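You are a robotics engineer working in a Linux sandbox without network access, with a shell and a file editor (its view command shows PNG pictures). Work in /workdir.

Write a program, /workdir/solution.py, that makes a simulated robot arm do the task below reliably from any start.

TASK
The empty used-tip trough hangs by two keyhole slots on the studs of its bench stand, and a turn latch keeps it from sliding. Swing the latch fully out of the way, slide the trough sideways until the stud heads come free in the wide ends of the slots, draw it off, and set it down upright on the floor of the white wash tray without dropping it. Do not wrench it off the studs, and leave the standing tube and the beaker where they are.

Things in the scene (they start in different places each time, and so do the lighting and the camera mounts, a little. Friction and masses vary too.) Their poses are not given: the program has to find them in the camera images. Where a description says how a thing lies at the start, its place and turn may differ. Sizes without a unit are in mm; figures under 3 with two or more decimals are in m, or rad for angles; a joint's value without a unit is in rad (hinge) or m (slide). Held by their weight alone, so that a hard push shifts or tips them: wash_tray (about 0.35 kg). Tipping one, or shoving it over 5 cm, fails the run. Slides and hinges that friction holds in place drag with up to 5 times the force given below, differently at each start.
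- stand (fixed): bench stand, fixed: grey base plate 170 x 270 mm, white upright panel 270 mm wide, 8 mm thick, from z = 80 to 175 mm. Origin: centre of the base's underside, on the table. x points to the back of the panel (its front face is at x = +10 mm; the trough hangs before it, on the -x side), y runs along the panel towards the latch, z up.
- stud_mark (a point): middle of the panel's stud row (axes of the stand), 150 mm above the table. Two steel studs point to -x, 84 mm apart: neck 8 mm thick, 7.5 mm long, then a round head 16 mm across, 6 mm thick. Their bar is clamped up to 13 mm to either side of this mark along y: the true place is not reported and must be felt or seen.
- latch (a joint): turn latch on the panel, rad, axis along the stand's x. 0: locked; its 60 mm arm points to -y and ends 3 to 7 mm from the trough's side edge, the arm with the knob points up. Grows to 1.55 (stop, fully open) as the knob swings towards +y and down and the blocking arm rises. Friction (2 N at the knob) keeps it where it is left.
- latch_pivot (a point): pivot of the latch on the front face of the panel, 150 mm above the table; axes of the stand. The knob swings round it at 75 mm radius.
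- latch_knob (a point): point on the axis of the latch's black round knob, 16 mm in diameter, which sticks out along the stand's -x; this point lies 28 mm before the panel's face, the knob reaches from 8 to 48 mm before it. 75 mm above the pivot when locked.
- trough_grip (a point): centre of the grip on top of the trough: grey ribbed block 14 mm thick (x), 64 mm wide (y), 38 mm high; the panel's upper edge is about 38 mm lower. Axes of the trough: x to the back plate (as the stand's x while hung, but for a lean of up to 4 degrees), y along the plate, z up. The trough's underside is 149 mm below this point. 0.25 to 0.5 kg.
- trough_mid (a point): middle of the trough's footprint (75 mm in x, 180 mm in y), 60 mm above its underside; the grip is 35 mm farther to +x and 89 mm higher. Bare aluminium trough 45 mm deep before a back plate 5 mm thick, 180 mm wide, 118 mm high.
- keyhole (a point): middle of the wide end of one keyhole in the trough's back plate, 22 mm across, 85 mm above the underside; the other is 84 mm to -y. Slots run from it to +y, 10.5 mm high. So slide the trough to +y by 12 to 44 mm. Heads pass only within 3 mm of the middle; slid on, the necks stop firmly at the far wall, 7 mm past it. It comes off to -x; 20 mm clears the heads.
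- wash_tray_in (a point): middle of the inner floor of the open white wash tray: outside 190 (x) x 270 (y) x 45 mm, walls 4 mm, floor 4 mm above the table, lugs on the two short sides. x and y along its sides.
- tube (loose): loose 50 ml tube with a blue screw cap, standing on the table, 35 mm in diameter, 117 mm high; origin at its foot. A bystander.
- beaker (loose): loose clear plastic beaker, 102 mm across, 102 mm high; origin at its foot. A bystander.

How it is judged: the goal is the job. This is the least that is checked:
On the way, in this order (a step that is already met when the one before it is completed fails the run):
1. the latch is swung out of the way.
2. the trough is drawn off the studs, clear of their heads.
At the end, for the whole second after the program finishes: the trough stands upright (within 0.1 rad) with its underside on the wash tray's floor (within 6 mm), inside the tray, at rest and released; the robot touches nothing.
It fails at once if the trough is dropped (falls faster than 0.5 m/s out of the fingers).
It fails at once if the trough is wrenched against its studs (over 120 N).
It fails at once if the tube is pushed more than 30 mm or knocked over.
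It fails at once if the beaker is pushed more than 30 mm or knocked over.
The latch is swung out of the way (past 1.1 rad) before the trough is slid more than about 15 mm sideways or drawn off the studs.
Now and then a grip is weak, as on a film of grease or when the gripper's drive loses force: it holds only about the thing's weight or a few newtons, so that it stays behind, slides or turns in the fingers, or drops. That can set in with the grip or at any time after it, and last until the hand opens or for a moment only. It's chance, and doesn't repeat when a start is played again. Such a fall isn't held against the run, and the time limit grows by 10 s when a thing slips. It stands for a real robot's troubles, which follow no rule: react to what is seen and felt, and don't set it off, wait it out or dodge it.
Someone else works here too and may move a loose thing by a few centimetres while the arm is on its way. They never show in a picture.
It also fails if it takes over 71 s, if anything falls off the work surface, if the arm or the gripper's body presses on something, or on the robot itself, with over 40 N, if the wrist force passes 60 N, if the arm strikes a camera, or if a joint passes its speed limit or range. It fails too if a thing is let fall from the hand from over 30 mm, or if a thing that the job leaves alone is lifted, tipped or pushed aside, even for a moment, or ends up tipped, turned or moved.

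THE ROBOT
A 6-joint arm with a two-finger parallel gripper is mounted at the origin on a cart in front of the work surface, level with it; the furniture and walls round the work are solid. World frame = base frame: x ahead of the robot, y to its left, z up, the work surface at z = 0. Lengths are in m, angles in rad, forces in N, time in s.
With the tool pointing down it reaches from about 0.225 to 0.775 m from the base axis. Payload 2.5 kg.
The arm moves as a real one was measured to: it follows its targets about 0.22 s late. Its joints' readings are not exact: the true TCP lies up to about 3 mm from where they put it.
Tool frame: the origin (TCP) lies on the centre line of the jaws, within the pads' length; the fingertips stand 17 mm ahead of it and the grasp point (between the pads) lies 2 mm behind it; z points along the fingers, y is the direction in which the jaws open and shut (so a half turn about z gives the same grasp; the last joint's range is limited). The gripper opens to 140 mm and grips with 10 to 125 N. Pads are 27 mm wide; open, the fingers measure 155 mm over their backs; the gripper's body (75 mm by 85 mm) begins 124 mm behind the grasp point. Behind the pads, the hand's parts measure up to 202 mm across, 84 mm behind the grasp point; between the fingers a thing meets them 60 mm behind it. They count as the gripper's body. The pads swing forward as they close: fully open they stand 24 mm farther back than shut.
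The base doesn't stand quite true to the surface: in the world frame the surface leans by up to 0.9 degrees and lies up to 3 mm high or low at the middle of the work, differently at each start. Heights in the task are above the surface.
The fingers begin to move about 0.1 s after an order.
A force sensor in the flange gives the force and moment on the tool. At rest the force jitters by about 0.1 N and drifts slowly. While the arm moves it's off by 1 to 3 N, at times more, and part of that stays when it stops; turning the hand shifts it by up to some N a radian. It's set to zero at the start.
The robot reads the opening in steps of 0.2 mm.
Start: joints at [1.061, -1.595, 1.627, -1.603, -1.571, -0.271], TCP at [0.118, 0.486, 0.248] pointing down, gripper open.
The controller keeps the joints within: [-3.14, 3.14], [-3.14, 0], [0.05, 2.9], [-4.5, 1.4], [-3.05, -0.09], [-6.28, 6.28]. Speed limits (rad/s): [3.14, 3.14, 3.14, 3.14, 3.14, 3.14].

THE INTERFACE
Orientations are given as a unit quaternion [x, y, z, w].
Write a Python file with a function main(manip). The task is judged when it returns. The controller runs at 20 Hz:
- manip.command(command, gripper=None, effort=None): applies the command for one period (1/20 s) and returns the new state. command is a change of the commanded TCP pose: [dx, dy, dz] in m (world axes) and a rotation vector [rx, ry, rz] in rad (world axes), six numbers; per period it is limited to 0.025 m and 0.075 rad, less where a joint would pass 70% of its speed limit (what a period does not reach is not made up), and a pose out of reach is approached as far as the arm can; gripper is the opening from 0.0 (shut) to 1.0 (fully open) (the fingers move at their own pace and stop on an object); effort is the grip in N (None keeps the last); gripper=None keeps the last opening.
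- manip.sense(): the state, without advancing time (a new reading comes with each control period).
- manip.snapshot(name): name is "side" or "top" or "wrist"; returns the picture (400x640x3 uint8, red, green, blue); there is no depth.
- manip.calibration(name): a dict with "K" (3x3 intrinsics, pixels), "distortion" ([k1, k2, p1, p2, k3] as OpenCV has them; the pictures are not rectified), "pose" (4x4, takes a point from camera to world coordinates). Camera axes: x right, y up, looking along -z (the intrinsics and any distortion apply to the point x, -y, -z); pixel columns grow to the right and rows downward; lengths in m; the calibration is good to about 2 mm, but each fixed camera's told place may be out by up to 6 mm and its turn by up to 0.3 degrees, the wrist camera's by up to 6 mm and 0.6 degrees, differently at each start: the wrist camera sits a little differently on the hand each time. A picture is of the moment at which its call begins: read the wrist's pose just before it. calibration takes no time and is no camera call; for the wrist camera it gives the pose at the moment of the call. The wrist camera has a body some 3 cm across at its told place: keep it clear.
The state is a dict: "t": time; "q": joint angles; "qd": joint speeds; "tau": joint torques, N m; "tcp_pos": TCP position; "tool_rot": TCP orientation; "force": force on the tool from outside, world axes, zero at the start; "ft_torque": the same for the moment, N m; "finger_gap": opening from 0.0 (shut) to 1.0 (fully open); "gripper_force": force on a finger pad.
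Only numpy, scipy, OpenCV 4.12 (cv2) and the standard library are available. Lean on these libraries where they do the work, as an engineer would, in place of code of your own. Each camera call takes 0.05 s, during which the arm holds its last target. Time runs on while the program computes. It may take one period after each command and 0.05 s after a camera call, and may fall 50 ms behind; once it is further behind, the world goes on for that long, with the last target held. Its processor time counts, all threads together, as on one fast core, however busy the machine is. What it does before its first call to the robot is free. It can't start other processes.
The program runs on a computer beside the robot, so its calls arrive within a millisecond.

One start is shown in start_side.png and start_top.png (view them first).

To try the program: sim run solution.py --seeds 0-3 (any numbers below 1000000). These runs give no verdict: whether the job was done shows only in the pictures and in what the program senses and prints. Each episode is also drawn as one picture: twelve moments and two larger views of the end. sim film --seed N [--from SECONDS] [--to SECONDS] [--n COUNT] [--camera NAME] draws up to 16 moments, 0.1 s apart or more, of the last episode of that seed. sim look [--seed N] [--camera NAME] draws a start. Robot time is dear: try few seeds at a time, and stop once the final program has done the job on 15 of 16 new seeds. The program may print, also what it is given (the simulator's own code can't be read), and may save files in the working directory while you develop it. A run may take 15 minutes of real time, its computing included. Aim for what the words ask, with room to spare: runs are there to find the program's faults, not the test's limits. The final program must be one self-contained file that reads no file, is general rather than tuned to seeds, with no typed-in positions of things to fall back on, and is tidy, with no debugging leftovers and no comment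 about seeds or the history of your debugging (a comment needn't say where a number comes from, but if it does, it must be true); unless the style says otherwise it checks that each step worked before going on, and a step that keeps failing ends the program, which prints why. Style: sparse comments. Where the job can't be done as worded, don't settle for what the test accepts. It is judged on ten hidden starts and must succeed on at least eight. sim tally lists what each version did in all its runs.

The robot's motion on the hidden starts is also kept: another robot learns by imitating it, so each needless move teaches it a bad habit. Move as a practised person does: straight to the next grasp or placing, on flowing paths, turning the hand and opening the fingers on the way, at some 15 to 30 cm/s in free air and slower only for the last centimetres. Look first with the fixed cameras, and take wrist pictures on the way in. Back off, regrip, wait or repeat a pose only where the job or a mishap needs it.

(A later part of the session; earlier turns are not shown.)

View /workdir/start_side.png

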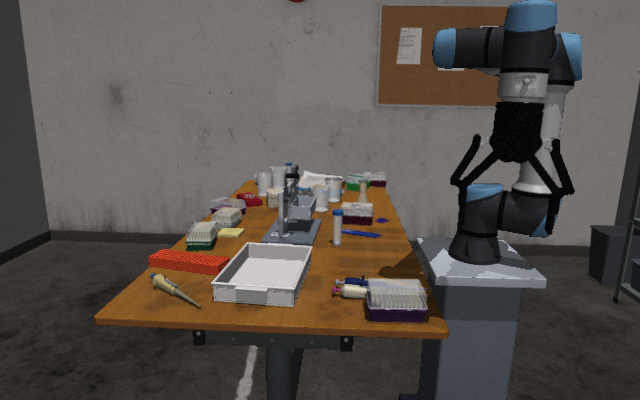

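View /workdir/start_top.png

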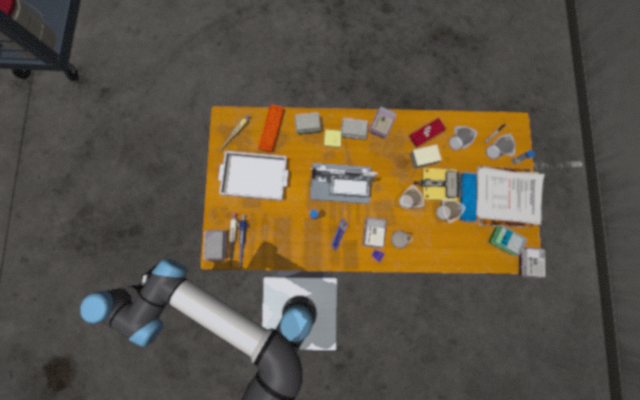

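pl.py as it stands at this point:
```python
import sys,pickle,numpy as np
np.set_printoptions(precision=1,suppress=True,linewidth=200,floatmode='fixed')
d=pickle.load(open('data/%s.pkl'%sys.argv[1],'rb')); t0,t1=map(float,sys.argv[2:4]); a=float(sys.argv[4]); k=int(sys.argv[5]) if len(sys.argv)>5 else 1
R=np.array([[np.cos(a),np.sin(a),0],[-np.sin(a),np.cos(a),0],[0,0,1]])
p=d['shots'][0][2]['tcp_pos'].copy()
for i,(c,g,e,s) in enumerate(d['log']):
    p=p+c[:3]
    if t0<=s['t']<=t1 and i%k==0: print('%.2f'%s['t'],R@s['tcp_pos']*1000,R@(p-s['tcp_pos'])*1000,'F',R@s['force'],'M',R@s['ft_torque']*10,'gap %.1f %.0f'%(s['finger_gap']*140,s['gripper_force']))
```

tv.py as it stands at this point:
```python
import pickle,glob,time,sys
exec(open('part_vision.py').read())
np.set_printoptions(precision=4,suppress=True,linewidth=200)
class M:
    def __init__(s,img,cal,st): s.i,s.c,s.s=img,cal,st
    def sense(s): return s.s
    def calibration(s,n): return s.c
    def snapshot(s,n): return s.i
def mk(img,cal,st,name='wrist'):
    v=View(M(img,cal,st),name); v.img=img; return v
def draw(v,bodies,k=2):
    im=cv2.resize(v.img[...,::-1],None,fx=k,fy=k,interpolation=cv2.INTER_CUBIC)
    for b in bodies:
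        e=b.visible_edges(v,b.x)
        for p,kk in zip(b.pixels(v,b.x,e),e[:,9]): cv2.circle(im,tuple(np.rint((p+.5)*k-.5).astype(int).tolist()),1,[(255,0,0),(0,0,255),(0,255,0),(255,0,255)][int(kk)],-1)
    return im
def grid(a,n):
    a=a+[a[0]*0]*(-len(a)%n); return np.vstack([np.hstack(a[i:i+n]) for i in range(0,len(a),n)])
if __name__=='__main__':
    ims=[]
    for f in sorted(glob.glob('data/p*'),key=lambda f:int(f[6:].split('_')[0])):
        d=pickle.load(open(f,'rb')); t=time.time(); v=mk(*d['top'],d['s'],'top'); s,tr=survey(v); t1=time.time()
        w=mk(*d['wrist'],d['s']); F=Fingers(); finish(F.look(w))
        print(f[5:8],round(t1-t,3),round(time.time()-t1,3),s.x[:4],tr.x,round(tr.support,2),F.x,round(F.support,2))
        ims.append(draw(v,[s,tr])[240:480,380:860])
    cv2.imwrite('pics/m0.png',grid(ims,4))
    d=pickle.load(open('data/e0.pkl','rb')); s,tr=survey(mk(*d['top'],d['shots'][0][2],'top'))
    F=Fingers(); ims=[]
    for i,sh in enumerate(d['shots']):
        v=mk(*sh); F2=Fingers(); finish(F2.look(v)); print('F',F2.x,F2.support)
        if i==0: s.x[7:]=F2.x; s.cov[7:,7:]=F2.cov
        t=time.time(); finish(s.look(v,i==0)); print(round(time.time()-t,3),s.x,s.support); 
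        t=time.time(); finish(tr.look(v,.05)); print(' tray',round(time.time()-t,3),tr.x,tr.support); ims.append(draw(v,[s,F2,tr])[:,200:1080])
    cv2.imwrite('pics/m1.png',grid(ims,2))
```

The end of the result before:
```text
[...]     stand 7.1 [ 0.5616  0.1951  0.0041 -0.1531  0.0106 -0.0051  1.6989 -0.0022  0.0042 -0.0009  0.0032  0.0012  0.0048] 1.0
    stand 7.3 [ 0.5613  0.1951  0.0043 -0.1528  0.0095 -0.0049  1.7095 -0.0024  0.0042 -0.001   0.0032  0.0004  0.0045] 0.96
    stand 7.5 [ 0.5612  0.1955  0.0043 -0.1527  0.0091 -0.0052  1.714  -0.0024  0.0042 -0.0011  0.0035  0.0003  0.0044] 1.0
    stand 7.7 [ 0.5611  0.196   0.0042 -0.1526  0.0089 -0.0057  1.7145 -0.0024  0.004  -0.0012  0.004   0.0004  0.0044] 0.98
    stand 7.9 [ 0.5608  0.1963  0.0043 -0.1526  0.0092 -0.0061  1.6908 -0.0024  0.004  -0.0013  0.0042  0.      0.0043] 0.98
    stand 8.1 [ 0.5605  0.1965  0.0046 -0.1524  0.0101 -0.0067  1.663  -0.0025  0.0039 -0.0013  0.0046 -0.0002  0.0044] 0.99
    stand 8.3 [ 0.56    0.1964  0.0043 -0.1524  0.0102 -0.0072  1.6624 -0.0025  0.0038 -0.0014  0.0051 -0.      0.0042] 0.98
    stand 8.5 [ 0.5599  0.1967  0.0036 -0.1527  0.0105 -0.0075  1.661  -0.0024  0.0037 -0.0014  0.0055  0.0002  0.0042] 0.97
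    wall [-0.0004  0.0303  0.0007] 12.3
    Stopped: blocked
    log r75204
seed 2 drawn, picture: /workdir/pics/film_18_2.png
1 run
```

```bash
cd /workdir; python3 pl.py r75204 3 6.6 -0.154; python3 pl.py r75204 8.8 15 -0.154; cat > sh.py <<'E'
import sys
from tv import *
d=pickle.load(open('data/%s.pkl'%sys.argv[1],'rb')); idx=eval(sys.argv[2]); ims=[]
for i in idx:
    im=d['shots'][i][0][...,::-1].copy(); cv2.putText(im,'%d %.2f'%(i,d['shots'][i][2]['t']),(5,20),0,.6,(255,255,255),2); ims.append(im)
cv2.imwrite('pics/m0.png',grid(ims,3)); print(len(d['shots']))
E
python3 sh.py r75204 "[2,3,5,6,8,10,12,14,15,16,17,18]"
```

View /workdir/pics/m0.png

```text
3.00 [502.3 402.2 231.4] [ 0.0 -0.0 -1.3] F [-2.4 -1.8  0.1] M [ 0.2 -0.2 -0.4] gap 50.1 0
3.05 [502.3 402.2 230.9] [ 0.0 -0.0 -0.8] F [-2.6 -2.1  0.1] M [ 0.2 -0.1 -0.4] gap 50.1 0
3.10 [502.3 402.2 230.6] [ 0.0 -0.0 -0.5] F [-2.6 -1.9 -0.2] M [ 0.1 -0.2 -0.4] gap 50.1 0
3.15 [502.3 402.2 230.5] [ 0.0 -0.0 -0.4] F [-2.1 -1.9  0.1] M [ 0.1 -0.2 -0.3] gap 40.1 0
3.20 [502.3 402.2 230.3] [ 0.0 -0.0 -0.2] F [-2.5 -2.0  0.2] M [ 0.2 -0.2 -0.3] gap 27.6 0
3.25 [502.3 402.1 230.2] [ 0.0  0.0 -0.1] F [-3.2 -4.9  5.1] M [-11.7   3.1  -0.1] gap 15.3 8
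3.30 [502.3 402.1 230.3] [-0.0  0.1 -0.2] F [-3.0 -3.1  2.5] M [-3.5  2.4 -0.2] gap 15.0 17
3.35 [502.3 402.1 230.3] [-0.0  0.1 -0.2] F [-3.0 -3.3  2.5] M [-3.8  2.5 -0.0] gap 15.0 17
3.40 [502.3 402.1 230.3] [-0.0  0.3 -0.2] F [-3.3 -3.3  2.4] M [-3.9  2.6 -0.0] gap 15.0 17
3.45 [502.3 402.1 230.3] [-0.0  1.0 -0.4] F [-3.5 -3.5  2.6] M [-4.2  2.9 -0.0] gap 15.0 17
3.50 [502.3 402.2 230.3] [ 0.0  2.5 -0.7] F [-3.5 -4.1  3.3] M [-6.4  4.1 -0.1] gap 15.0 17
3.55 [502.3 402.3 230.3] [ 0.0  5.1 -1.2] F [-4.4 -6.6  4.9] M [-14.4   7.1  -0.2] gap 15.0 17
3.60 [502.3 402.5 230.2] [ 0.0  8.6 -2.0] F [ -6.2 -11.8   8.3] M [-31.1  12.8  -0.1] gap 15.0 18
3.65 [502.3 403.4 230.1] [ 0.0 11.8 -3.1] F [ -7.7 -13.4  10.4] M [-37.3  17.1  -0.2] gap 15.0 18
3.70 [502.4 405.1 229.9] [-0.0 14.4 -4.4] F [ -8.7 -14.8  12.0] M [-43.1  19.6  -0.3] gap 15.0 18
3.75 [502.4 407.6 229.5] [-0.0 16.1 -5.5] F [ -9.4 -13.8  13.2] M [-40.9  19.6  -0.1] gap 15.0 18
3.80 [502.5 410.7 228.7] [-0.1 17.0 -6.6] F [ -8.6 -12.9  13.6] M [-39.0  19.5   0.1] gap 15.0 18
3.85 [502.5 414.2 227.6] [-0.1 17.5 -7.7] F [ -8.7 -12.5  13.7] M [-37.3  19.1   0.2] gap 15.0 19
3.90 [502.5 417.9 226.3] [-0.1 17.6 -8.6] F [ -8.4 -12.1  12.9] M [-35.5  18.6   0.1] gap 15.0 19
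3.95 [502.5 421.8 224.7] [-0.1 17.5 -9.6] F [ -7.9 -11.7  12.1] M [-34.7  17.5   0.1] gap 15.0 19
4.00 [502.6 425.6 222.9] [ -0.1  17.2 -10.5] F [ -7.3 -11.1  11.5] M [-33.8  16.8   0.1] gap 15.0 19
4.05 [502.6 429.4 220.9] [ -0.1  16.8 -11.3] F [ -6.4 -11.9  10.8] M [-33.1  16.2   0.1] gap 15.0 19
4.10 [502.6 433.2 218.6] [ -0.1  16.3 -12.2] F [ -7.0 -11.7  10.6] M [-32.7  15.5   0.1] gap 15.0 19
4.15 [502.6 436.8 216.1] [ -0.1  15.8 -12.9] F [ -7.9 -11.5  10.3] M [-32.6  14.8   0.0] gap 15.0 19
4.20 [502.7 440.4 213.5] [ -0.1  15.2 -13.7] F [ -7.8 -10.9  10.5] M [-32.9  14.4  -0.1] gap 15.0 19
4.25 [502.7 443.8 210.7] [ -0.1  14.5 -14.4] F [ -6.6 -11.1   9.7] M [-33.1  14.1   0.1] gap 15.0 20
4.30 [502.7 447.0 207.7] [ -0.1  13.8 -15.1] F [ -6.3 -11.3   9.6] M [-33.0  13.8   0.1] gap 15.0 20
4.35 [502.8 450.2 204.4] [ -0.1  13.1 -15.6] F [ -6.9 -11.3   9.3] M [-33.6  13.5   0.1] gap 15.0 20
4.40 [502.8 453.1 201.1] [ -0.1  12.3 -16.2] F [ -6.6 -11.4   9.4] M [-34.5  13.4   0.1] gap 15.0 20
4.45 [502.8 455.8 197.6] [ -0.1  11.6 -16.7] F [ -6.7 -11.0   9.4] M [-35.4  13.2  -0.1] gap 15.0 20
4.50 [502.8 458.4 194.0] [ -0.1  10.8 -17.2] F [ -7.8 -11.2   9.9] M [-36.2  13.2  -0.0] gap 15.0 21
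4.55 [502.9 460.8 190.2] [ -0.1  10.0 -17.7] F [ -6.7 -12.4   9.6] M [-37.3  13.3   0.1] gap 15.0 21
4.60 [502.9 463.3 186.5] [ -0.2   8.9 -18.2] F [-6.6 -9.9 11.6] M [-28.5  13.7  -0.6] gap 15.0 21
4.65 [503.0 465.3 182.6] [ -0.2   8.0 -18.6] F [ -6.1 -11.9  10.6] M [-33.2  11.7  -0.1] gap 15.0 21
4.70 [503.0 467.0 178.5] [ -0.2   7.2 -18.9] F [ -6.3 -12.5  10.9] M [-35.6  12.7   0.0] gap 15.0 21
4.75 [503.0 468.6 174.3] [ -0.2   6.3 -19.1] F [ -6.7 -12.2  10.4] M [-37.1  13.0  -0.1] gap 15.0 21
4.80 [503.1 470.0 170.1] [ -0.2   5.5 -18.9] F [ -6.5 -12.6  10.6] M [-38.7  13.4  -0.0] gap 15.0 21
4.85 [503.1 471.1 165.9] [ -0.2   4.7 -17.8] F [ -6.7 -13.2  10.8] M [-40.6  13.8   0.0] gap 15.0 22
4.90 [503.1 472.0 161.7] [ -0.3   3.9 -15.8] F [ -7.1 -14.4  11.2] M [-42.8  14.0  -0.0] gap 15.0 22
4.95 [503.2 472.7 157.8] [ -0.3   3.3 -13.0] F [ -6.8 -14.5  11.2] M [-43.7  12.9  -0.4] gap 15.0 22
5.00 [503.2 473.3 154.4] [ -0.3   2.8 -10.0] F [ -7.1 -14.9  10.6] M [-46.1  13.2  -0.6] gap 15.0 22
5.05 [503.2 473.6 151.6] [-0.3  2.4 -7.3] F [ -7.4 -16.4  11.9] M [-49.6  13.5  -0.7] gap 15.0 22
5.10 [503.3 473.8 149.6] [-0.4  2.2 -5.2] F [ -6.5 -17.8  11.8] M [-53.0  13.8  -0.6] gap 15.0 22
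5.15 [503.5 474.0 148.7] [-0.6  2.1 -4.3] F [-12.9 -23.0  30.2] M [-69.5  32.2  -1.0] gap 15.0 23
5.20 [503.5 474.1 148.5] [-0.6  2.0 -4.1] F [-14.6 -24.5  34.5] M [-75.6  37.7  -1.3] gap 15.0 24
5.25 [503.6 474.1 148.3] [-0.7  2.0 -4.0] F [-16.0 -26.1  38.1] M [-79.9  41.9  -1.4] gap 15.0 24
5.30 [503.6 474.1 148.2] [-0.7  1.9 -3.9] F [-16.9 -26.9  39.9] M [-82.7  44.6  -1.6] gap 15.0 24
5.35 [503.6 474.2 148.2] [-0.7  1.9 -3.8] F [-17.6 -27.5  41.7] M [-84.6  46.4  -1.6] gap 15.0 25
5.40 [503.7 474.2 148.1] [-0.8  1.9 -3.8] F [-18.0 -28.0  42.4] M [-85.9  47.6  -1.6] gap 15.0 25
5.45 [503.7 474.2 148.1] [-0.8  1.9 -3.8] F [-17.9 -28.3  43.0] M [-86.7  48.3  -1.7] gap 15.0 25
5.50 [503.7 474.2 148.1] [-0.8  1.9 -3.8] F [-18.5 -28.4  43.3] M [-87.2  48.8  -1.7] gap 15.0 25
5.55 [503.7 474.2 148.1] [-0.8  1.9 -3.8] F [-18.4 -28.7  43.5] M [-87.5  49.1  -1.7] gap 15.0 25
5.60 [503.7 474.2 148.1] [-0.8  1.9 -3.8] F [-18.5 -28.4  43.7] M [-87.8  49.2  -1.7] gap 15.0 25
5.65 [503.7 474.2 148.1] [-0.8  1.9 -3.8] F [-18.6 -28.4  43.6] M [-87.9  49.4  -1.6] gap 15.0 25
5.70 [503.7 474.2 148.1] [-0.8  1.9 -3.7] F [-18.5 -28.6  44.1] M [-88.0  49.5  -1.7] gap 15.0 25
5.75 [503.7 474.2 148.1] [-0.8  1.9 -3.7] F [-18.6 -28.9  44.0] M [-88.1  49.6  -1.7] gap 15.0 25
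5.80 [503.4 475.5 146.6] [-0.5  0.6 -2.3] F [-2.3 -0.8 -0.2] M [ 1.8 -0.7 -0.4] gap 25.0 0
5.85 [503.0 475.9 145.1] [-0.1  0.2 -0.7] F [-2.8 -2.3 -0.1] M [ 0.2 -0.2 -0.3] gap 37.4 0
5.90 [502.9 476.0 144.6] [-0.0  0.1 -0.0] F [-2.9 -1.7  0.3] M [ 0.1 -0.3 -0.4] gap 44.6 0
5.95 [502.9 476.0 144.4] [-0.0  0.0  1.0] F [-3.0 -1.7  0.4] M [ 0.0 -0.3 -0.4] gap 44.9 0
6.00 [502.9 476.1 144.4] [-0.0  0.0  3.1] F [-2.7 -1.7  0.3] M [ 0.0 -0.2 -0.4] gap 44.9 0
6.05 [502.8 476.0 144.7] [0.0 0.0 6.9] F [-3.3 -1.6  0.3] M [ 0.1 -0.2 -0.4] gap 44.9 0
6.10 [502.8 476.0 145.6] [ 0.0  0.0 12.0] F [-2.7 -1.4 -0.5] M [ 0.1 -0.3 -0.4] gap 44.9 0
6.15 [502.8 476.0 147.3] [ 0.0 -0.0 18.1] F [-2.6 -1.3 -0.8] M [ 0.1 -0.2 -0.4] gap 44.9 0
6.20 [502.8 476.0 150.2] [ 0.0 -0.4 24.3] F [-2.0 -1.5 -1.2] M [ 0.2 -0.2 -0.3] gap 44.9 0
6.25 [502.8 476.0 154.4] [-0.0 -1.2 29.6] F [-2.3 -2.4 -1.2] M [ 0.3 -0.3 -0.3] gap 44.9 0
6.30 [502.8 475.8 160.1] [-0.1 -2.7 33.6] F [-1.6 -2.1 -1.3] M [ 0.4 -0.2 -0.3] gap 44.9 0
6.35 [502.9 475.5 167.0] [-0.1 -4.8 36.2] F [-3.1 -0.7 -0.9] M [ 0.5 -0.3 -0.5] gap 44.9 0
6.40 [503.0 474.9 174.7] [-0.1 -7.2 37.8] F [-3.1 -1.9 -0.7] M [ 0.4 -0.3 -0.3] gap 44.9 0
6.45 [503.0 473.8 183.1] [-0.2 -9.7 38.7] F [-2.5 -1.3 -0.1] M [ 0.6 -0.2 -0.4] gap 44.9 0
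6.50 [503.1 472.2 191.9] [ -0.2 -11.8  39.1] F [-2.6 -2.0 -0.4] M [ 0.7 -0.4 -0.5] gap 44.9 0
6.60 [503.3 467.5 209.4] [ -0.3 -11.2  30.5] F [-2.8 -3.0  0.3] M [-0.1 -0.3 -0.4] gap 44.9 0
8.80 [527.7 243.9 212.2] [-0.3  0.0 -3.0] F [ 0.7 -0.5  0.1] M [-0.0 -0.0 -0.0] gap 44.9 0
8.85 [527.6 243.9 211.2] [-0.2  0.0 -2.0] F [ 0.3 -0.0  0.4] M [ 0.1 -0.1 -0.1] gap 44.9 0
8.90 [527.5 243.9 210.5] [-0.1  0.0 -1.3] F [0.7 0.2 0.0] M [-0.0 -0.1  0.0] gap 44.9 0
8.95 [527.5 243.9 210.1] [-0.1  0.0 -0.8] F [ 0.5  0.1 -0.2] M [0.0 0.1 0.1] gap 44.9 0
9.05 [527.4 243.9 209.6] [-0.0 -0.0 -0.3] F [ 0.6 -0.2  0.1] M [-0.1 -0.1 -0.0] gap 44.9 0
9.10 [527.4 243.9 209.4] [-0.0 -0.0 -0.2] F [0.4 0.2 0.2] M [ 0.0 -0.0  0.1] gap 44.9 0
9.15 [527.4 243.9 209.4] [-0.0 -0.0 -0.1] F [ 0.6 -0.2  0.0] M [ 0.0  0.0 -0.0] gap 35.0 0
9.20 [527.4 243.9 209.3] [-0.0  0.0 -0.1] F [0.3 0.0 0.1] M [-0.1 -0.0 -0.0] gap 22.6 0
9.25 [527.6 243.9 209.4] [-0.2 -0.0 -0.1] F [ 1.5 -0.1  1.7] M [0.3 1.3 0.2] gap 13.5 22
9.30 [527.5 243.9 209.4] [-0.1 -0.0 -0.2] F [ 1.4 -0.3  0.4] M [ 0.3 -4.1  0.1] gap 13.5 22
9.35 [527.6 243.9 209.5] [-0.1 -0.0 -0.3] F [0.5 0.0 2.3] M [ 0.1 -0.9 -0.0] gap 12.2 71
9.40 [527.6 243.9 209.5] [-0.2 -0.0 -0.3] F [ 0.2 -0.0  2.7] M [ 0.1 -0.7 -0.0] gap 12.2 71
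9.45 [527.6 243.9 209.5] [-0.2 -0.0 -0.3] F [0.1 0.1 2.4] M [ 0.2 -0.6  0.0] gap 12.2 71
9.50 [527.6 243.9 209.5] [-0.2 -0.0 -0.3] F [0.4 0.2 2.6] M [ 0.2 -0.5 -0.1] gap 12.2 71
9.55 [527.6 243.9 209.5] [-0.2 -0.0 -0.3] F [0.1 0.1 2.8] M [ 0.1 -0.6  0.0] gap 12.2 71
9.60 [527.6 243.9 209.5] [-0.2 -0.0 -0.3] F [ 0.3 -0.1  2.7] M [ 0.2 -0.6 -0.0] gap 12.2 71
9.65 [527.6 243.9 209.5] [-0.2 -0.0 -0.3] F [ 0.1 -0.1  2.7] M [ 0.1 -0.6 -0.1] gap 12.2 71
9.70 [527.6 243.9 209.5] [-0.2 -0.0 -0.3] F [ 0.1 -0.0  2.8] M [ 0.2 -0.6 -0.0] gap 12.2 71
9.75 [527.6 243.9 209.5] [-0.2 -0.0 -0.3] F [ 0.2 -0.1  3.0] M [ 0.1 -0.6 -0.0] gap 12.2 71
9.80 [527.6 243.9 209.5] [-0.2 -0.0 -0.3] F [ 0.4 -0.1  2.9] M [ 0.2 -0.6 -0.1] gap 12.2 71
9.90 [527.6 243.9 209.5] [-0.2  0.7 -0.1] F [0.1 0.0 2.9] M [ 0.2 -0.5  0.0] gap 12.2 71
9.95 [527.6 244.0 209.5] [-0.2  1.3 -0.0] F [ 0.1 -0.3  2.5] M [-1.1 -0.6  0.1] gap 12.2 71
10.00 [527.6 244.1 209.5] [-0.2  1.9  0.1] F [ 0.2 -1.6  2.4] M [-4.4 -0.8 -0.1] gap 12.2 71
10.05 [527.6 244.3 209.6] [-0.2  2.4  0.2] F [ 0.4 -1.4  1.9] M [-3.8 -1.0  0.0] gap 12.2 71
10.10 [527.5 244.7 209.6] [-0.1  2.6  0.3] F [ 0.4 -1.2  0.4] M [-3.3 -1.1  0.0] gap 12.2 71
10.15 [527.5 245.3 209.6] [-0.1  2.8  0.4] F [ 0.3 -1.3 -0.3] M [-2.7 -0.9 -0.1] gap 12.2 71
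10.20 [527.4 245.9 209.6] [-0.1  2.9  0.4] F [ 0.3 -1.2 -0.7] M [-2.2 -0.9 -0.0] gap 12.2 71
10.25 [527.4 246.5 209.7] [-0.0  3.0  0.4] F [ 0.3 -1.5 -1.7] M [-1.7 -0.8 -0.1] gap 12.2 71
10.30 [527.3 247.2 209.7] [0.0 3.0 0.5] F [ 0.6 -1.0 -2.4] M [-1.4 -0.8 -0.1] gap 12.2 71
10.35 [527.3 247.8 209.7] [0.1 3.0 0.5] F [ 0.1 -0.7 -2.9] M [-1.1 -0.8 -0.1] gap 12.2 70
10.40 [527.3 248.5 209.8] [0.1 3.1 0.5] F [-0.1 -0.7 -3.0] M [-0.7 -0.8 -0.0] gap 12.2 70
10.45 [527.2 249.2 209.8] [0.1 3.1 0.5] F [ 0.2 -0.6 -3.5] M [-0.5 -0.8 -0.1] gap 12.2 70
10.50 [527.2 249.9 209.8] [0.1 3.1 0.4] F [-0.1 -0.7 -3.7] M [-0.3 -0.7 -0.1] gap 12.2 70
10.55 [527.2 250.6 209.8] [0.1 3.1 0.4] F [ 0.1 -0.5 -3.9] M [-0.1 -0.7 -0.1] gap 12.2 70
10.60 [527.2 251.3 209.8] [0.1 3.1 0.4] F [-0.1 -0.7 -3.9] M [-0.1 -0.7 -0.1] gap 12.2 70
10.65 [527.2 252.0 209.8] [0.1 3.1 0.4] F [ 0.5 -0.3 -4.1] M [-0.0 -0.7 -0.0] gap 12.2 70
10.70 [527.2 252.7 209.8] [0.1 3.1 0.4] F [ 0.8  0.3 -3.9] M [ 0.0 -0.8 -0.0] gap 12.2 70
10.75 [527.1 253.4 209.8] [0.1 3.1 0.4] F [ 0.6 -0.3 -4.3] M [ 0.1 -0.7 -0.0] gap 12.2 70
10.80 [527.1 254.1 209.9] [0.2 3.1 0.4] F [ 0.3 -0.5 -3.6] M [ 0.0 -0.8 -0.1] gap 12.2 70
10.85 [527.1 254.8 209.9] [0.2 3.1 0.4] F [ 0.2 -1.0 -3.9] M [ 0.1 -0.7 -0.1] gap 12.2 70
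10.90 [527.1 255.5 209.9] [0.1 3.1 0.4] F [ 0.4 -0.7 -3.7] M [ 0.0 -0.7 -0.2] gap 12.2 70
10.95 [527.1 256.2 209.9] [0.2 3.1 0.4] F [ 0.5 -0.9 -4.0] M [-0.0 -0.7 -0.1] gap 12.2 70
11.00 [527.1 256.9 209.9] [0.2 3.1 0.4] F [ 0.5 -0.8 -4.0] M [ 0.0 -0.7 -0.2] gap 12.2 70
11.05 [527.1 257.6 209.9] [0.1 3.1 0.4] F [ 0.4 -0.6 -3.8] M [-0.1 -0.7 -0.1] gap 12.2 70
11.10 [527.1 258.3 209.9] [0.1 3.1 0.4] F [ 0.2 -0.5 -3.7] M [-0.1 -0.7 -0.0] gap 12.2 70
11.15 [527.1 259.0 209.9] [0.1 3.1 0.4] F [ 0.2 -0.3 -4.0] M [-0.2 -0.8 -0.1] gap 12.2 70
11.20 [527.1 259.7 209.9] [0.1 3.1 0.4] F [ 0.2 -0.2 -3.2] M [-0.3 -0.8 -0.1] gap 12.2 70
11.25 [527.1 260.3 210.0] [0.1 3.2 0.4] F [-0.4 -1.8 -2.2] M [-5.3 -0.5 -0.1] gap 12.2 70
11.30 [527.3 261.0 210.1] [-0.0  3.2  0.2] F [-0.2 -2.2  0.1] M [-6.4  0.3  0.0] gap 12.2 71
11.35 [527.3 261.6 210.2] [-0.1  3.2  0.3] F [ 0.1 -2.1 -0.6] M [-4.7 -1.0 -0.2] gap 13.0 37
11.40 [527.3 262.4 210.2] [-0.1  3.2  0.3] F [ 0.2 -1.2 -1.0] M [-1.8 -1.1 -0.1] gap 13.3 29
11.45 [527.2 263.2 210.2] [-0.0  3.1  0.3] F [-0.1 -0.7 -1.6] M [ 0.4 -0.9 -0.1] gap 13.3 28
11.50 [527.2 264.0 210.2] [0.0 3.0 0.4] F [ 0.0 -0.4 -2.1] M [ 1.8 -0.8 -0.2] gap 13.3 28
11.55 [527.1 264.7 210.3] [0.0 3.0 0.4] F [ 0.1  0.4 -1.8] M [ 2.9 -0.7 -0.1] gap 13.3 27
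11.60 [527.1 265.5 210.3] [0.0 2.9 0.4] F [-0.2  0.7 -2.0] M [ 3.1 -0.7 -0.0] gap 13.3 25
11.65 [527.0 266.2 210.3] [0.1 2.9 0.5] F [-0.1 -0.6 -4.3] M [-1.0 -0.0  0.0] gap 11.8 74
11.70 [527.0 266.7 210.2] [0.1 3.1 0.5] F [ 0.2 -0.2 -4.5] M [ 1.7 -0.7 -0.2] gap 11.8 74
11.75 [527.0 267.4 210.2] [0.1 3.1 0.5] F [ 0.7 -0.5 -4.1] M [-0.5 -0.8 -0.1] gap 11.8 74
11.80 [527.0 268.1 210.2] [0.2 3.1 0.5] F [ 0.2 -0.1 -3.8] M [-0.0 -0.8 -0.0] gap 11.8 74
11.85 [527.0 268.8 210.3] [0.2 3.1 0.5] F [ 0.7 -0.4 -3.9] M [ 0.1 -0.8 -0.1] gap 11.8 74
11.90 [527.0 269.5 210.3] [0.2 3.1 0.5] F [ 0.3 -0.5 -3.8] M [ 0.1 -0.8 -0.0] gap 11.8 74
11.95 [526.9 270.2 210.3] [0.2 3.1 0.5] F [ 0.4 -0.4 -3.5] M [ 0.1 -0.9 -0.0] gap 11.8 74
12.00 [526.9 270.9 210.3] [0.2 3.1 0.5] F [ 0.6 -0.5 -3.9] M [-0.0 -0.8 -0.0] gap 11.8 74
12.05 [526.9 271.6 210.3] [0.2 3.1 0.4] F [ 0.7 -0.5 -4.2] M [-0.0 -0.7 -0.0] gap 11.8 74
12.10 [526.9 272.3 210.3] [0.2 3.1 0.4] F [ 0.5 -0.4 -4.6] M [ 0.1 -0.7 -0.1] gap 11.8 74
12.15 [526.9 272.9 210.3] [0.2 3.1 0.4] F [ 0.0 -1.7 -3.1] M [-6.6  0.3  0.0] gap 11.8 74
12.20 [527.0 273.4 210.4] [0.1 3.4 0.4] F [-0.2 -4.4 -1.6] M [-14.9   1.0   0.0] gap 11.8 74
12.25 [527.1 273.8 210.5] [0.0 3.7 0.3] F [-0.1 -6.4 -0.2] M [-22.7   1.8   0.0] gap 11.8 75
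12.30 [527.2 274.2 210.6] [-0.1  4.0  0.3] F [-0.4 -8.4  1.5] M [-30.4   2.4   0.0] gap 11.8 75
12.35 [527.2 274.6 210.7] [-0.2 -7.9  0.0] F [ -0.2 -10.6   2.9] M [-37.9   3.1   0.0] gap 11.8 75
12.40 [527.3 274.4 210.8] [-0.2 -7.7 -0.1] F [ 0.1 -7.4  2.0] M [-28.8   0.6   0.1] gap 11.8 75
12.45 [527.3 273.4 210.8] [-0.2 -6.7 -0.1] F [ 0.8 -0.7 -2.1] M [-2.3 -2.2 -0.0] gap 11.8 74
12.50 [527.0 271.9 210.5] [ 0.1 -5.3  0.2] F [ 0.6 -0.5 -4.9] M [ 0.6 -0.3  0.0] gap 11.8 74
12.55 [526.9 270.3 210.4] [ 0.2 -3.6  0.4] F [ 0.3 -0.6 -4.6] M [-0.6 -0.8 -0.1] gap 11.8 74
12.60 [526.9 269.1 210.3] [ 0.2 -2.5  0.4] F [-0.1 -0.6 -4.8] M [-0.6 -0.7 -0.1] gap 11.8 74
12.65 [526.9 268.3 210.3] [ 0.2 -1.6  0.4] F [-0.1 -0.4 -4.1] M [-0.2 -0.9 -0.0] gap 11.8 74
12.70 [526.9 267.7 210.3] [ 0.2 -1.0  0.4] F [ 0.1 -0.7 -3.8] M [-0.3 -0.8 -0.0] gap 11.8 74
12.75 [526.9 267.3 210.3] [ 0.2 -0.7  0.4] F [ 0.2  0.1 -4.2] M [-0.2 -0.8  0.0] gap 11.8 74
12.85 [526.9 266.9 210.3] [-1.0 -0.2  0.4] F [-0.3  0.0 -3.9] M [-0.1 -1.0  0.0] gap 11.8 74
12.90 [526.8 266.8 210.3] [-2.1 -0.1  0.4] F [ 0.0  0.1 -4.1] M [ 0.0 -1.3 -0.0] gap 11.8 74
12.95 [526.6 266.8 210.3] [-3.1 -0.1  0.4] F [ 1.5 -0.1 -4.2] M [ 0.5 -5.0 -0.2] gap 11.8 74
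13.00 [526.2 266.8 210.4] [-3.9 -0.1  0.3] F [ 3.9  0.2 -4.8] M [  1.1 -14.4  -0.7] gap 11.8 74
13.05 [525.8 266.7 210.5] [-4.7  0.0  0.2] F [ 7.3  0.8 -5.3] M [  1.2 -26.6  -1.0] gap 11.8 74
13.10 [525.4 266.6 210.7] [-5.5  0.1  0.0] F [11.3  0.6 -5.6] M [  1.7 -41.8  -0.9] gap 11.8 73
13.15 [524.9 266.5 210.9] [-6.2  0.1 -0.2] F [15.9  0.5 -6.4] M [  2.4 -59.2  -0.7] gap 11.8 73
19
```

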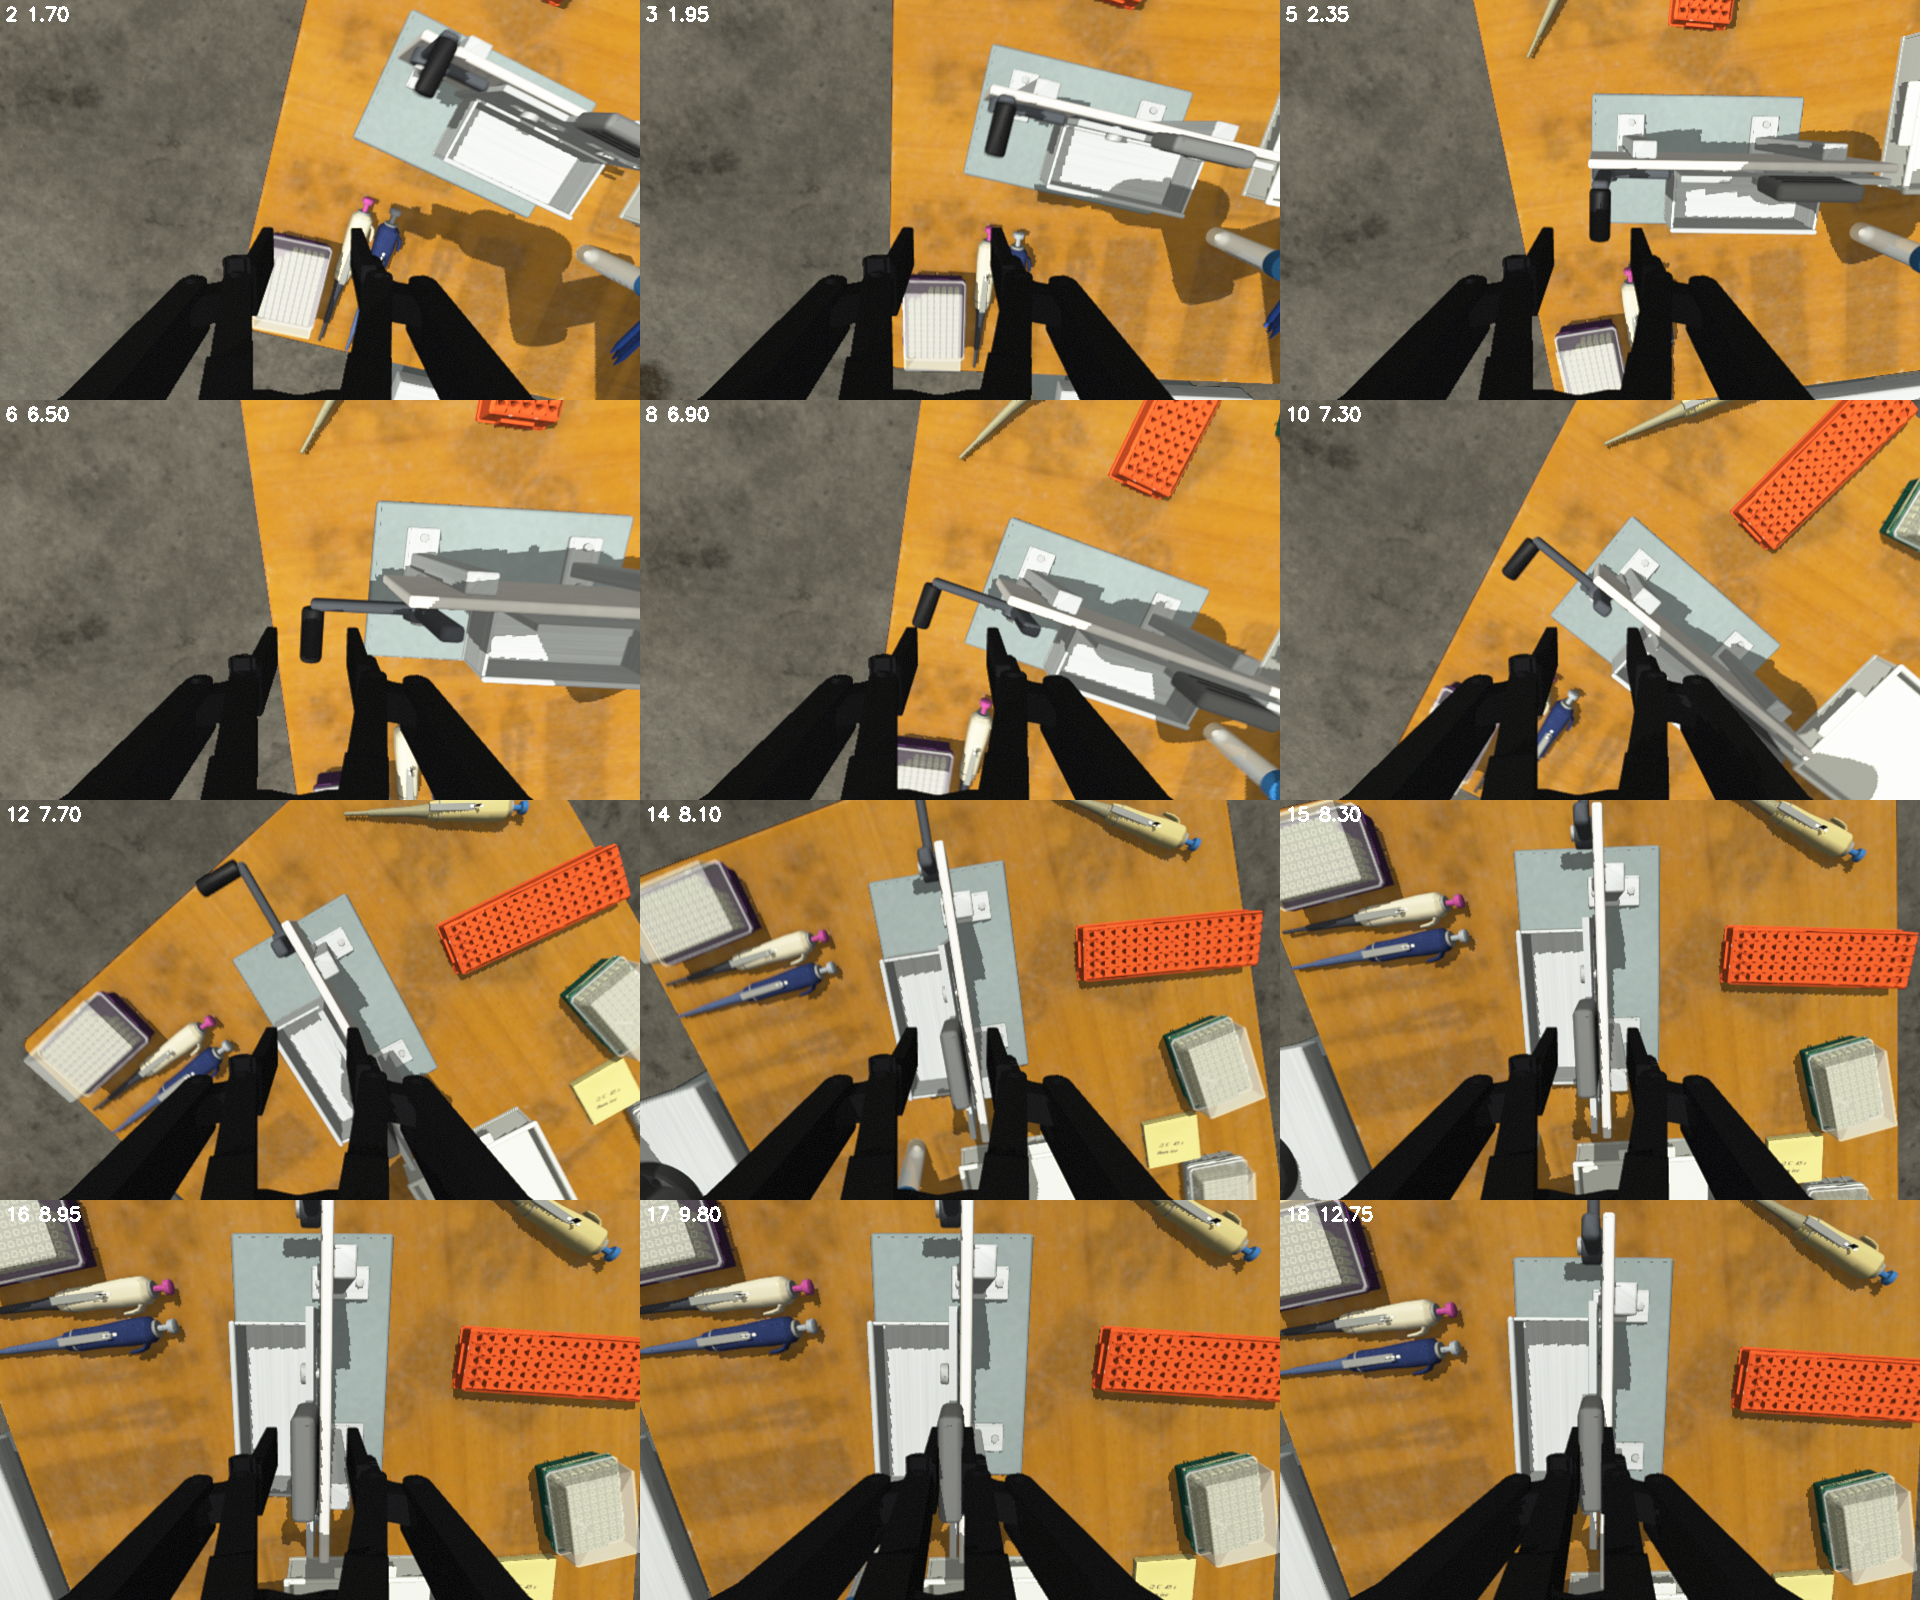

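```bash
cd /workdir; cat > ba.py <<'E'
import tv,sys
from tv import *
# batch adjustment of latch geometry on logged views
d=pickle.load(open('data/r75204.pkl','rb')); V=[mk(*s) for s in d['shots']]
s,tr=survey(V[0]); F=Fingers(); finish(F.look(V[1])); s.x[7:]=F.x; s.cov[7:,7:]=F.cov
obs=[]
for i in range(2,17):
    if i==6: s.x[6]=1.55; s.loosen([6],.1)
    v=V[i]; finish(s.look(v,i==2)); e=s.visible_edges(v,s.x); uv,n,st=s.responses(v,s.x,e,3)
    pk=st[:,1:-1].argmax(1)+1; r=np.arange(len(e)); l,t,rr=(st[r,pk+k] for k in(-1,0,1)); ok=(t>.2)&(t>=l)&(t>=rr)
    m=(pk+(rr-l)/(2*(2*t-l-rr)+1e-9))/2-3
    obs.append((v,e[ok],n[ok],(uv+n*m[:,None])[ok],i>=6))
def res(p,show=False):
    out=[]; tv.PIVOT[:]=[.01,p[13],p[14]]
    for v,e,n,uv,late in obs:
        x=p[:13].copy(); 
        if late: x[6]=p[15]
        e=e.copy(); base=e[:,9]==0; e[base,:3]+=e[base,6:9]*p[16]; e[base&(e[:,2]>0),2]+=p[17]
        k=e[:,10]==1; e[k,:3]+=e[k,6:9]*p[18]; e[k,2]+=p[20]; k=e[:,9]==1;  e[k,:3]+=e[k,6:9]*p[19]
        r=((s.pixels(v,x,e)-uv)*n).sum(1); out.append(r)
        if show: print([np.round(np.sqrt(np.mean(r[q]**2)),2) for q in (base,k,e[:,10]==1,e[:,10]==2) if q.any()])
    return np.r_[np.concatenate(out),p[7:10]/.004,p[10:13]/.006,(p[14]-.15)/.0001,p[20]/.0001]
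p0=np.r_[s.x,.121,.15,1.55,0,0,0,0,0]; p0[6]=0
f=least_squares(res,p0,loss='soft_l1',f_scale=.5,x_scale='jac'); print(f.x); res(f.x,True)
E
python3 ba.py
```

```text
[ 0.5592  0.1957  0.0001 -0.1596  0.0137 -0.0041  0.0698 -0.0013  0.0041 -0.0035  0.0031  0.0045 -0.0017  0.1205  0.15    1.5988  0.0001  0.0021 -0.0006 -0.0004  0.    ]
[np.float64(0.33), np.float64(1.08), np.float64(0.75), np.float64(0.44)]
[np.float64(0.29), np.float64(0.61), np.float64(0.41), np.float64(0.3)]
[np.float64(0.35), np.float64(0.44), np.float64(0.19), np.float64(0.32)]
[np.float64(0.37), np.float64(0.49), np.float64(0.24), np.float64(0.23)]
[np.float64(0.19), np.float64(0.16), np.float64(0.64), np.float64(0.35)]
[np.float64(0.17), np.float64(0.22), np.float64(0.32), np.float64(0.17)]
[np.float64(0.23), np.float64(0.31), np.float64(0.17), np.float64(0.2)]
[np.float64(0.19), np.float64(0.31), np.float64(0.41), np.float64(0.18)]
[np.float64(0.17), np.float64(0.25), np.float64(0.47), np.float64(0.18)]
[np.float64(0.18), np.float64(0.51), np.float64(0.49), np.float64(0.3)]
[np.float64(0.17), np.float64(0.25), np.float64(0.56), np.float64(0.33)]
[np.float64(0.14), np.float64(0.29), np.float64(0.63), np.float64(0.5)]
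[np.float64(0.21), np.float64(0.69), np.float64(0.27)]
[np.float64(0.17), np.float64(0.29), np.float64(0.33)]
[np.float64(0.13), np.float64(0.28), np.float64(0.37)]
```

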